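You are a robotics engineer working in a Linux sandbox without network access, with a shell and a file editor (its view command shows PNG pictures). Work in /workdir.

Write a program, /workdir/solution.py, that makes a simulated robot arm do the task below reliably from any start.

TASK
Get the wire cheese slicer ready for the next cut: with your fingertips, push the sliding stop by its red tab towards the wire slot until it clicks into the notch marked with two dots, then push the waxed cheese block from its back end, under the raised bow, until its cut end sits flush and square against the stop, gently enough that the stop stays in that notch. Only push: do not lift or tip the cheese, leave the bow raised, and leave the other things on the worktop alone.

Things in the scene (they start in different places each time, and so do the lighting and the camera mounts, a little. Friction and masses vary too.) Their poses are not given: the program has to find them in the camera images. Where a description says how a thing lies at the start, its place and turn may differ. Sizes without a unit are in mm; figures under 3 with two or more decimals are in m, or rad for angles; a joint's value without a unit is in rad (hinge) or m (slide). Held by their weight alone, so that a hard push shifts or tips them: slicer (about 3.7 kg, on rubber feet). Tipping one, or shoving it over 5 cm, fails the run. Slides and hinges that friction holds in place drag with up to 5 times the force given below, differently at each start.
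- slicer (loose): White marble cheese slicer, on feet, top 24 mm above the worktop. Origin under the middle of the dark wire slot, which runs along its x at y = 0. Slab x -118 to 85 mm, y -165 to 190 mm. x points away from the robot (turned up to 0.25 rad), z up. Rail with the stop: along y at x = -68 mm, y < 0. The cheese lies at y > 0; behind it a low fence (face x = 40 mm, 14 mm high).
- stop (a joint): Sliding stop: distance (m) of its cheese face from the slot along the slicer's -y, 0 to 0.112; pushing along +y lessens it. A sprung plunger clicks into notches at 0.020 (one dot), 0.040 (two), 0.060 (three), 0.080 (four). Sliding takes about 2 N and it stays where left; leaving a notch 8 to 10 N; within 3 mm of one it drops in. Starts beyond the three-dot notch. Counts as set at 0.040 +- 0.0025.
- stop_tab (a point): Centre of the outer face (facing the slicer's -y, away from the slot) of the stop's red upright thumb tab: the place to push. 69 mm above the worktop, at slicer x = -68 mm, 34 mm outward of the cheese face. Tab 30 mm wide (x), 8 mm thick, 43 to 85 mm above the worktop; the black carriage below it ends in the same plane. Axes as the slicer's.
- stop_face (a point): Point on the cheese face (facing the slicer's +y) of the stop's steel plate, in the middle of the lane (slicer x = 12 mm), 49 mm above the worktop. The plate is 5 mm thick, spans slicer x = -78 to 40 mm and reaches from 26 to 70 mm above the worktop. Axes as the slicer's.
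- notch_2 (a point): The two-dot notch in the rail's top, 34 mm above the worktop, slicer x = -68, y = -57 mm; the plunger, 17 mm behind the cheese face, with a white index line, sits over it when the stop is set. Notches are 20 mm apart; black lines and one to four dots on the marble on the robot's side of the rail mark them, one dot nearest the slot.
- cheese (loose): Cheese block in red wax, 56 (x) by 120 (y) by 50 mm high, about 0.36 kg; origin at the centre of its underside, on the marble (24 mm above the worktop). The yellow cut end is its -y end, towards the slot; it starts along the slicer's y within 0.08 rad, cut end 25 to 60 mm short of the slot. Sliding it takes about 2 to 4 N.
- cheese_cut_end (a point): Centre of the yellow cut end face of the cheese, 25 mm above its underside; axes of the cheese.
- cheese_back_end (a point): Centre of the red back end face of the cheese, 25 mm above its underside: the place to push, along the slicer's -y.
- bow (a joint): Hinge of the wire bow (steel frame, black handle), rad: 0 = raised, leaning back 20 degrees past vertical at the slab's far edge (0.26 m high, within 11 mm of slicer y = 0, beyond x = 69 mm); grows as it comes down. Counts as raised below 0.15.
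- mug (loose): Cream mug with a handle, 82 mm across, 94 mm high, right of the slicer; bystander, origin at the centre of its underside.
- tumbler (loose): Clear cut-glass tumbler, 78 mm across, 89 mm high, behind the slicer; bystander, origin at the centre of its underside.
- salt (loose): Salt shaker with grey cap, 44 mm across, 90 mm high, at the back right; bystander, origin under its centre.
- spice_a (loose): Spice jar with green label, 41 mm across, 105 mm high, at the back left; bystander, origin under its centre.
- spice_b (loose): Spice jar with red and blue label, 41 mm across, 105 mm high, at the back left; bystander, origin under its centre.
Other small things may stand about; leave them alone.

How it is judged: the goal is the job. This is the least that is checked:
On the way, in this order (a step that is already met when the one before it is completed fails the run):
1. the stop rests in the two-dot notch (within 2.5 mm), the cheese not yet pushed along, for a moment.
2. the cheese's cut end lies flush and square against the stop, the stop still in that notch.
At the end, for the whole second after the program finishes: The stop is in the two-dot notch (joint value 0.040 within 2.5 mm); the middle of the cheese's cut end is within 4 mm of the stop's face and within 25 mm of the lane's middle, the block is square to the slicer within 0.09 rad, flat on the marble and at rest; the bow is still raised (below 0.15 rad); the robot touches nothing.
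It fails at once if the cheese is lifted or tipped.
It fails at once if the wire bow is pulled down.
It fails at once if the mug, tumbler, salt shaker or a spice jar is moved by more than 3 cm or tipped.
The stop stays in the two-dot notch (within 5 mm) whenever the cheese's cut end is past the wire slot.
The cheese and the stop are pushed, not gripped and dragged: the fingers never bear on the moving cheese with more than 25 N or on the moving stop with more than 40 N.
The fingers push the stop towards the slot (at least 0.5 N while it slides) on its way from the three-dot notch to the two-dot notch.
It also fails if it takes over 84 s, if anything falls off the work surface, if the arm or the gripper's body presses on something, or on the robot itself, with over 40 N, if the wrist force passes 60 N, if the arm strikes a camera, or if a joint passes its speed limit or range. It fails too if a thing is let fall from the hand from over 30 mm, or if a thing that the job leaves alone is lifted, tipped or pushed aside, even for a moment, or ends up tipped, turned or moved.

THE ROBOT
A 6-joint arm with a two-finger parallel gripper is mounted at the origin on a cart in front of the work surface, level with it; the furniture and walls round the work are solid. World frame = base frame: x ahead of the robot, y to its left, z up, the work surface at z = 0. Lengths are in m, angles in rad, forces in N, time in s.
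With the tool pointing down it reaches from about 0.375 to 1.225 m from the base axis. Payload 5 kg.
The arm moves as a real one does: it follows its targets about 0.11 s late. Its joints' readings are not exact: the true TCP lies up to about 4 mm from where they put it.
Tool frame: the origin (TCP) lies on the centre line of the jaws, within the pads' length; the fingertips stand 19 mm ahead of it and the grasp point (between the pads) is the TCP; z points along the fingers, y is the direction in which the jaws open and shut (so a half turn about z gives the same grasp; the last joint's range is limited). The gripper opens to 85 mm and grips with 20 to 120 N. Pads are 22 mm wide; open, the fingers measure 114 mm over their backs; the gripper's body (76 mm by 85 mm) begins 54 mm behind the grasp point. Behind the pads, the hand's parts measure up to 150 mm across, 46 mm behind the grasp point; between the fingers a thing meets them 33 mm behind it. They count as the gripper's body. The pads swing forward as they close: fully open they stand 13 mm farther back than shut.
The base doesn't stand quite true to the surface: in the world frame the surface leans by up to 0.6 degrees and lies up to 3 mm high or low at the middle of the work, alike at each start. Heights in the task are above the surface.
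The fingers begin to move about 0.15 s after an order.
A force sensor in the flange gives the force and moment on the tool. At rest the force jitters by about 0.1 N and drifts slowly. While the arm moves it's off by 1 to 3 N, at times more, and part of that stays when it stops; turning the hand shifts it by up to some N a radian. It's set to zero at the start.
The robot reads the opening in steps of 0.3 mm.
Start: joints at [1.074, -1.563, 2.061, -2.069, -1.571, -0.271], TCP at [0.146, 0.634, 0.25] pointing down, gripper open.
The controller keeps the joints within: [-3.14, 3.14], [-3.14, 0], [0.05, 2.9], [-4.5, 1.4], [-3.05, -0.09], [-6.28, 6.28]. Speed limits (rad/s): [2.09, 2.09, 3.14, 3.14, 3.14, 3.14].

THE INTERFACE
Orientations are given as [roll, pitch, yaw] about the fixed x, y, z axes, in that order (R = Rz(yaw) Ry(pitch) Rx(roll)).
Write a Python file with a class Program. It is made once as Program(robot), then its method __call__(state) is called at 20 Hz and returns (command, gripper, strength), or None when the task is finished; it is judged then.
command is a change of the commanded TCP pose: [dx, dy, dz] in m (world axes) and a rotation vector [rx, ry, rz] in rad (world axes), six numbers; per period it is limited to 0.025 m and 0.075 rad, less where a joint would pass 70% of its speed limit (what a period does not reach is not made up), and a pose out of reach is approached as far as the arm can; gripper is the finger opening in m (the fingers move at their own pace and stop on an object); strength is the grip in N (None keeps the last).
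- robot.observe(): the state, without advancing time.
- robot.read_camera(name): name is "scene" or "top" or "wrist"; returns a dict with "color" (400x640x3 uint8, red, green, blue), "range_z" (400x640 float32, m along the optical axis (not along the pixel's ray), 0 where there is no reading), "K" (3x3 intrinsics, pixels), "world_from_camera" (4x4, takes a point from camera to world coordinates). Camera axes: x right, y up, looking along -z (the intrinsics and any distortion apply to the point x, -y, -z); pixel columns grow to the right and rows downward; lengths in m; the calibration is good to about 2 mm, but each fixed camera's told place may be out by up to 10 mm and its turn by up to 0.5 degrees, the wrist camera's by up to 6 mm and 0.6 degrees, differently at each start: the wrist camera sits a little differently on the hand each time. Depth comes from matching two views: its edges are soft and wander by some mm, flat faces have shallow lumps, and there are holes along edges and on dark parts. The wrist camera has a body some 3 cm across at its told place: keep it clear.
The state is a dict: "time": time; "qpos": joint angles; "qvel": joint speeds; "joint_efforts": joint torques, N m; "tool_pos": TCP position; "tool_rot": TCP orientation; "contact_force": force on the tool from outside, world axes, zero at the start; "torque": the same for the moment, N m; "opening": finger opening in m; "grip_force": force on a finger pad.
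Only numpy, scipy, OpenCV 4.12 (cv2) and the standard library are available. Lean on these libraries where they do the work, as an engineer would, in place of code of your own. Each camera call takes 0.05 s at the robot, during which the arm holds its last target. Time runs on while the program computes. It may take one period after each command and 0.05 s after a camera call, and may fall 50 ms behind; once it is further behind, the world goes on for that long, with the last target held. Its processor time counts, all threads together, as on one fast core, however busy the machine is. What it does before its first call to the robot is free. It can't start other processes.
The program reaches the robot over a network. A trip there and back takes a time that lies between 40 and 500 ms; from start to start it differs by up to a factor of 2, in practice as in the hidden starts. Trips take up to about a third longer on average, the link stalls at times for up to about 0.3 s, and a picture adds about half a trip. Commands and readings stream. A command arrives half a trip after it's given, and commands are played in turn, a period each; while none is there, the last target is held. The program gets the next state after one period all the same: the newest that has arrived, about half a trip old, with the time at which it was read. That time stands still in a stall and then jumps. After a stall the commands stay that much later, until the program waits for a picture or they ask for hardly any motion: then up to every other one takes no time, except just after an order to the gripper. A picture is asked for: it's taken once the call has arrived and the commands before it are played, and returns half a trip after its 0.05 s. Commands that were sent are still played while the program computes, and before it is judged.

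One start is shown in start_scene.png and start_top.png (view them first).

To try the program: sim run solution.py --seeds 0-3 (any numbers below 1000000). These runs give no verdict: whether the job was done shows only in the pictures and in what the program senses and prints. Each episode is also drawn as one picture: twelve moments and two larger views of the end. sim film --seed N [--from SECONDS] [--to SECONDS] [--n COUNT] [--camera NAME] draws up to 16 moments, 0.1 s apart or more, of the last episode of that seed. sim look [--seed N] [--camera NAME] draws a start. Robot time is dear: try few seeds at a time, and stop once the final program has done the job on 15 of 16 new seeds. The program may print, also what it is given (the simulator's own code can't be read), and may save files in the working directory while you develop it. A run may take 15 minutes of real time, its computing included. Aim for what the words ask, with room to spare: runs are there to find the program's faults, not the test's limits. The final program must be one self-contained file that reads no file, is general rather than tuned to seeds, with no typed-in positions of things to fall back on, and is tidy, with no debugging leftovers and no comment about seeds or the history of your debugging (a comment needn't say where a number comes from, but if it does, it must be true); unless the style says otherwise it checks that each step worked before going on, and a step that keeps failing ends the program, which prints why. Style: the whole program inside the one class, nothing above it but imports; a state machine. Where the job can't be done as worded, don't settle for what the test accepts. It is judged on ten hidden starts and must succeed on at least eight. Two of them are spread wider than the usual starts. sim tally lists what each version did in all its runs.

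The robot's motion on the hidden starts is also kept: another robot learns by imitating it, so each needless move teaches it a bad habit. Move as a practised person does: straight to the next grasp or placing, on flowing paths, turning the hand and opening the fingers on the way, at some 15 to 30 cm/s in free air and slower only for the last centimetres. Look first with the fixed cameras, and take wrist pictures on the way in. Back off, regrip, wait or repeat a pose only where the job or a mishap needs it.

View /workdir/start_scene.png

View /workdir/start_top.png

```bash
cd /workdir; ls -la; sim --help; sim run --help; sim look --help; sim film --help; nproc; python3 -c "import numpy,scipy,cv2;print(numpy.__version__,scipy.__version__,cv2.__version__)"; python3 -c "import matplotlib"
```

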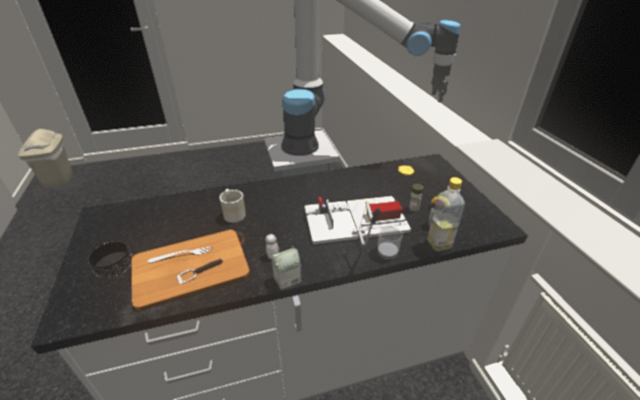

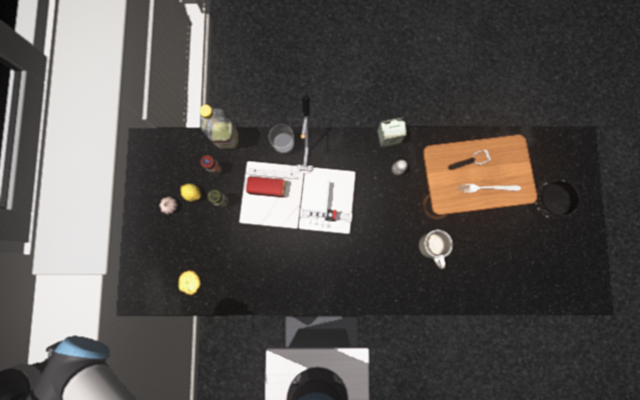

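```text
total 700
drwxr-xr-x  3 agent agent   4096 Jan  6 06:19 .
drwxr-xr-x 23 root  root    4096 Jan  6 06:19 ..
drwxr-xr-x  2 agent agent   4096 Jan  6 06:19 pics
-rw-r--r--  1 agent agent 357695 Jan  1  1970 start_scene.png
-rw-r--r--  1 agent agent 342336 Jan  1  1970 start_top.png
usage: sim [-h] {run,look,film,tally} ...

positional arguments:
  {run,look,film,tally}

options:
  -h, --help            show this help message and exit
usage: sim run [-h] [--seeds SEEDS] [--film] program

positional arguments:
  program

options:
  -h, --help     show this help message and exit
  --seeds SEEDS
  --film
usage: sim look [-h] [--seed SEED] [--camera CAMERA]

options:
  -h, --help       show this help message and exit
  --seed SEED
  --camera CAMERA
usage: sim film [-h] [--seed SEED] [--from START] [--to STOP] [--n N]
                [--camera CAMERA]

options:
  -h, --help       show this help message and exit
  --seed SEED
  --from START
  --to STOP
  --n N
  --camera CAMERA
4
2.3.5 1.16.1 4.12.0
Traceback (most recent call last):
  File "<string>", line 1, in <module>
    import matplotlib
ModuleNotFoundError: No module named 'matplotlib'
```

```bash
cd /workdir; mkdir -p dev data; cat > dev/cap.py <<'E'
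import numpy as np, pickle, time, os
class Program:
    def __init__(s, robot):
        s.r=robot
        d={}
        for n in ("top","scene","wrist"):
            d[n]=robot.read_camera(n); print(n, robot.observe()['time'], d[n].keys(), d[n]['K'], d[n]['world_from_camera'])
        d['state']=robot.observe(); print(d['state'])
        pickle.dump(d,open('data/cap_%d.pkl'%(int(d['top']['color'].sum())%100000),'wb'))
    def __call__(s,st): return None
E
sim run dev/cap.py --seeds 0-3; ls data pics
```

```text
seed 0: ran (2.03 s)
  peaks (forces smoothed over 0.04 s; joint_speed as a share of its limit): {'wrist_N': 0.05, 'joint_speed': 0.0}
  printed:
    top 0.175 dict_keys(['color', 'range_z', 'K', 'world_from_camera']) [[429.7463818    0.         327.10097399]
     [  0.         429.7463818  204.64818752]
     [  0.           0.           1.        ]] [[-2.33458322e-04  9.87068836e-01 -1.60296785e-01  3.82457625e-01]
     [-9.99999488e-01 -7.26177450e-05  1.00924974e-03 -3.49728134e-02]
     [ 9.84558578e-04  1.60296939e-01  9.87068347e-01  1.36768629e+00]
     [ 0.00000000e+00  0.00000000e+00  0.00000000e+00  1.00000000e+00]]
    scene 0.4083 dict_keys(['color', 'range_z', 'K', 'world_from_camera']) [[368.56756246   0.         323.59384243]
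     [  0.         368.56756246 199.53030563]
     [  0.           0.           1.        ]] [[ 0.30256704 -0.56911521  0.76456593  1.59625198]
     [ 0.9530463   0.19115749 -0.23486498 -0.37892828]
     [-0.01248727  0.79972914  0.6002311   0.89178794]
     [ 0.          0.          0.          1.        ]]
    wrist 0.6583 dict_keys(['color', 'range_z', 'K', 'world_from_camera']) [[297.99995022   0.         317.6571444 ]
     [  0.         297.99995022 197.99854185]
     [  0.           0.           1.        ]] [[ 9.74391074e-01  2.15511300e-01  6.41631788e-02  1.83241444e-01]
     [-2.24860000e-01  9.34031642e-01  2.77529948e-01  6.98303763e-01]
     [-1.19599236e-04 -2.84850436e-01  9.58571966e-01  3.74687190e-01]
     [ 0.00000000e+00  0.00000000e+00  0.00000000e+00  1.00000000e+00]]
    {'time': 0.6583, 'qpos': array([ 1.07400923, -1.56330163,  2.06119298, -2.06879558, -1.57079906,
           -0.27100451]), 'qvel': array([ 8.82776943e-04,  2.07077667e-04,  3.30199087e-04,  3.38822276e-04,
           -4.81964372e-04, -8.03458123e-05]), 'joint_efforts': array([ 4.79682578e-01, -4.25498941e+01, -4.13461862e+01, -4.11700153e+00,
            1.74422181e-02, -6.99826733e-03]), 'tool_pos': array([0.14553044, 0.63351981, 0.250351  ]), 'tool_rot': array([ 3.14156114e+00, -1.03234098e-04,  1.34501374e+00]), 'contact_force': array([-0.19379726,  0.00427338,  0.02773854]), 'torque': array([0.00306937, 0.00236046, 0.00138197]), 'grip_force': 0.0, 'opening': 0.085408}
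seed 1: ran (1.85 s)
  peaks (forces smoothed over 0.04 s; joint_speed as a share of its limit): {'wrist_N': 0.05, 'joint_speed': 0.0}
  printed:
    top 0.1417 dict_keys(['color', 'range_z', 'K', 'world_from_camera']) [[429.7463818    0.         327.10097399]
     [  0.         429.7463818  204.64818752]
     [  0.           0.           1.        ]] [[-1.90292199e-02  9.90479633e-01 -1.36337766e-01  3.77354807e-01]
     [-9.99818760e-01 -1.87724559e-02  3.16886374e-03 -4.41471979e-02]
     [ 5.79300296e-04  1.36373357e-01  9.90657343e-01  1.35997359e+00]
     [ 0.00000000e+00  0.00000000e+00  0.00000000e+00  1.00000000e+00]]
    scene 0.325 dict_keys(['color', 'range_z', 'K', 'world_from_camera']) [[368.56756246   0.         323.59384243]
     [  0.         368.56756246 199.53030563]
     [  0.           0.           1.        ]] [[ 0.29658338 -0.59300236  0.74858967  1.61416305]
     [ 0.95497936  0.17819569 -0.23719342 -0.35937417]
     [ 0.0072608   0.78523531  0.61915489  0.89080075]
     [ 0.          0.          0.          1.        ]]
    wrist 0.5 dict_keys(['color', 'range_z', 'K', 'world_from_camera']) [[297.99995022   0.         317.6571444 ]
     [  0.         297.99995022 197.99854185]
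     [  0.           0.           1.        ]] [[ 9.74391069e-01  2.15511292e-01  6.41632947e-02  1.83245291e-01]
     [-2.24860026e-01  9.34031586e-01  2.77530115e-01  6.98302331e-01]
     [-1.19670244e-04 -2.84850625e-01  9.58571910e-01  3.74684811e-01]
     [ 0.00000000e+00  0.00000000e+00  0.00000000e+00  1.00000000e+00]]
    {'time': 0.5, 'qpos': array([ 1.07400996, -1.56330109,  2.06120579, -2.06880899, -1.57080524,
           -0.27099637]), 'qvel': array([ 2.10576674e-04,  3.31640367e-04, -4.82529447e-05, -5.04580068e-04,
            5.12269371e-04, -2.97855706e-04]), 'joint_efforts': array([ 4.71101669e-01, -4.25444610e+01, -4.13430486e+01, -4.12330436e+00,
            5.70341192e-03,  2.20869684e-03]), 'tool_pos': array([0.14552988, 0.63351622, 0.25034431]), 'tool_rot': array([ 3.14155517e+00, -1.01639705e-04,  1.34500633e+00]), 'contact_force': array([ 0.24690652, -0.13846293,  0.35733359]), 'torque': array([0.00181445, 0.00402805, 0.00579561]), 'grip_force': 0.0, 'opening': 0.085408}
seed 2: ran (2.1 s)
  peaks (forces smoothed over 0.04 s; joint_speed as a share of its limit): {'wrist_N': 0.05, 'joint_speed': 0.0}
  printed:
    top 0.2583 dict_keys(['color', 'range_z', 'K', 'world_from_camera']) [[429.7463818    0.         327.10097399]
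     [  0.         429.7463818  204.64818752]
     [  0.           0.           1.        ]] [[-0.02970132  0.98695819 -0.15821304  0.36683855]
     [-0.99951523 -0.03080379 -0.00452005 -0.05361185]
     [-0.00933466  0.15800209  0.98739465  1.39321204]
     [ 0.          0.          0.          1.        ]]
    scene 0.475 dict_keys(['color', 'range_z', 'K', 'world_from_camera']) [[368.56756246   0.         323.59384243]
     [  0.         368.56756246 199.53030563]
     [  0.           0.           1.        ]] [[ 0.28121809 -0.59641909  0.75179829  1.59026449]
     [ 0.95950336  0.16134512 -0.23091352 -0.37600908]
     [ 0.01642225  0.78629004  0.61763928  0.89636378]
     [ 0.          0.          0.          1.        ]]
    wrist 0.7333 dict_keys(['color', 'range_z', 'K', 'world_from_camera']) [[297.99995022   0.         317.6571444 ]
     [  0.         297.99995022 197.99854185]
     [  0.           0.           1.        ]] [[ 9.74391102e-01  2.15511172e-01  6.41631865e-02  1.83258295e-01]
     [-2.24859880e-01  9.34031650e-01  2.77530020e-01  6.98303529e-01]
     [-1.19627067e-04 -2.84850508e-01  9.58571945e-01  3.74685617e-01]
     [ 0.00000000e+00  0.00000000e+00  0.00000000e+00  1.00000000e+00]]
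    {'time': 0.7333, 'qpos': array([ 1.07400464, -1.56329977,  2.06119677, -2.06879914, -1.57080831,
           -0.27100632]), 'qvel': array([-5.85308630e-05,  2.27891992e-04, -5.67254533e-05,  5.91562506e-04,
            1.79076486e-05,  1.16579387e-04]), 'joint_efforts': array([ 4.75822543e-01, -4.25490881e+01, -4.13402924e+01, -4.11661718e+00,
            1.31238945e-02,  1.08838267e-02]), 'tool_pos': array([0.14553509, 0.63351709, 0.2503479 ]), 'tool_rot': array([ 3.14155279e+00, -9.87356950e-05,  1.34501096e+00]), 'contact_force': array([-0.06235264, -0.07538012, -0.06032831]), 'torque': array([-0.00276157,  0.00180995,  0.00816275]), 'grip_force': 0.0, 'opening': 0.085408}
seed 3: ran (1.82 s)
  peaks (forces smoothed over 0.04 s; joint_speed as a share of its limit): {'wrist_N': 0.05, 'joint_speed': 0.0}
  printed:
    top 0.1333 dict_keys(['color', 'range_z', 'K', 'world_from_camera']) [[429.7463818    0.         327.10097399]
     [  0.         429.7463818  204.64818752]
     [  0.           0.           1.        ]] [[-1.22265450e-02  9.89576499e-01 -1.43488199e-01  3.81675322e-01]
     [-9.99920543e-01 -1.25404010e-02 -1.28311991e-03 -5.37841727e-02]
     [-3.06914486e-03  1.43461110e-01  9.89651196e-01  1.38741610e+00]
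     [ 0.00000000e+00  0.00000000e+00  0.00000000e+00  1.00000000e+00]]
    scene 0.3083 dict_keys(['color', 'range_z', 'K', 'world_from_camera']) [[368.56756246   0.         323.59384243]
     [  0.         368.56756246 199.53030563]
     [  0.           0.           1.        ]] [[ 0.28408898 -0.59098943  0.75499996  1.60107822]
     [ 0.95860984  0.15947782 -0.2358686  -0.36343334]
     [ 0.0189901   0.79075806  0.61183418  0.90102354]
     [ 0.          0.          0.          1.        ]]
    wrist 0.4833 dict_keys(['color', 'range_z', 'K', 'world_from_camera']) [[297.99995022   0.         317.6571444 ]
     [  0.         297.99995022 197.99854185]
     [  0.           0.           1.        ]] [[ 9.74391096e-01  2.15511215e-01  6.41631311e-02  1.83246491e-01]
     [-2.24859905e-01  9.34031674e-01  2.77529915e-01  6.98302679e-01]
     [-1.19587350e-04 -2.84850394e-01  9.58571979e-01  3.74685330e-01]
     [ 0.00000000e+00  0.00000000e+00  0.00000000e+00  1.00000000e+00]]
    {'time': 0.4833, 'qpos': array([ 1.07401008, -1.56330323,  2.06118912, -2.06880942, -1.57079549,
           -0.27099837]), 'qvel': array([ 2.67102532e-04,  1.32064279e-05, -3.50027261e-04, -8.12445860e-04,
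            1.74466420e-04,  7.30622987e-05]), 'joint_efforts': array([ 4.74724927e-01, -4.25449550e+01, -4.13464889e+01, -4.11852276e+00,
            1.35832595e-03, -9.92253770e-03]), 'tool_pos': array([0.14553179, 0.63352543, 0.25035606]), 'tool_rot': array([ 3.14155941e+00, -1.22783496e-04,  1.34500845e+00]), 'contact_force': array([ 0.09125804, -0.06481608,  0.19487328]), 'torque': array([-1.39563728e-03, -6.25952370e-05, -2.15685085e-03]), 'grip_force': 0.0, 'opening': 0.085408}
4 run
data:
cap_20638.pkl
cap_35163.pkl
cap_75999.pkl
cap_76277.pkl

pics:
```

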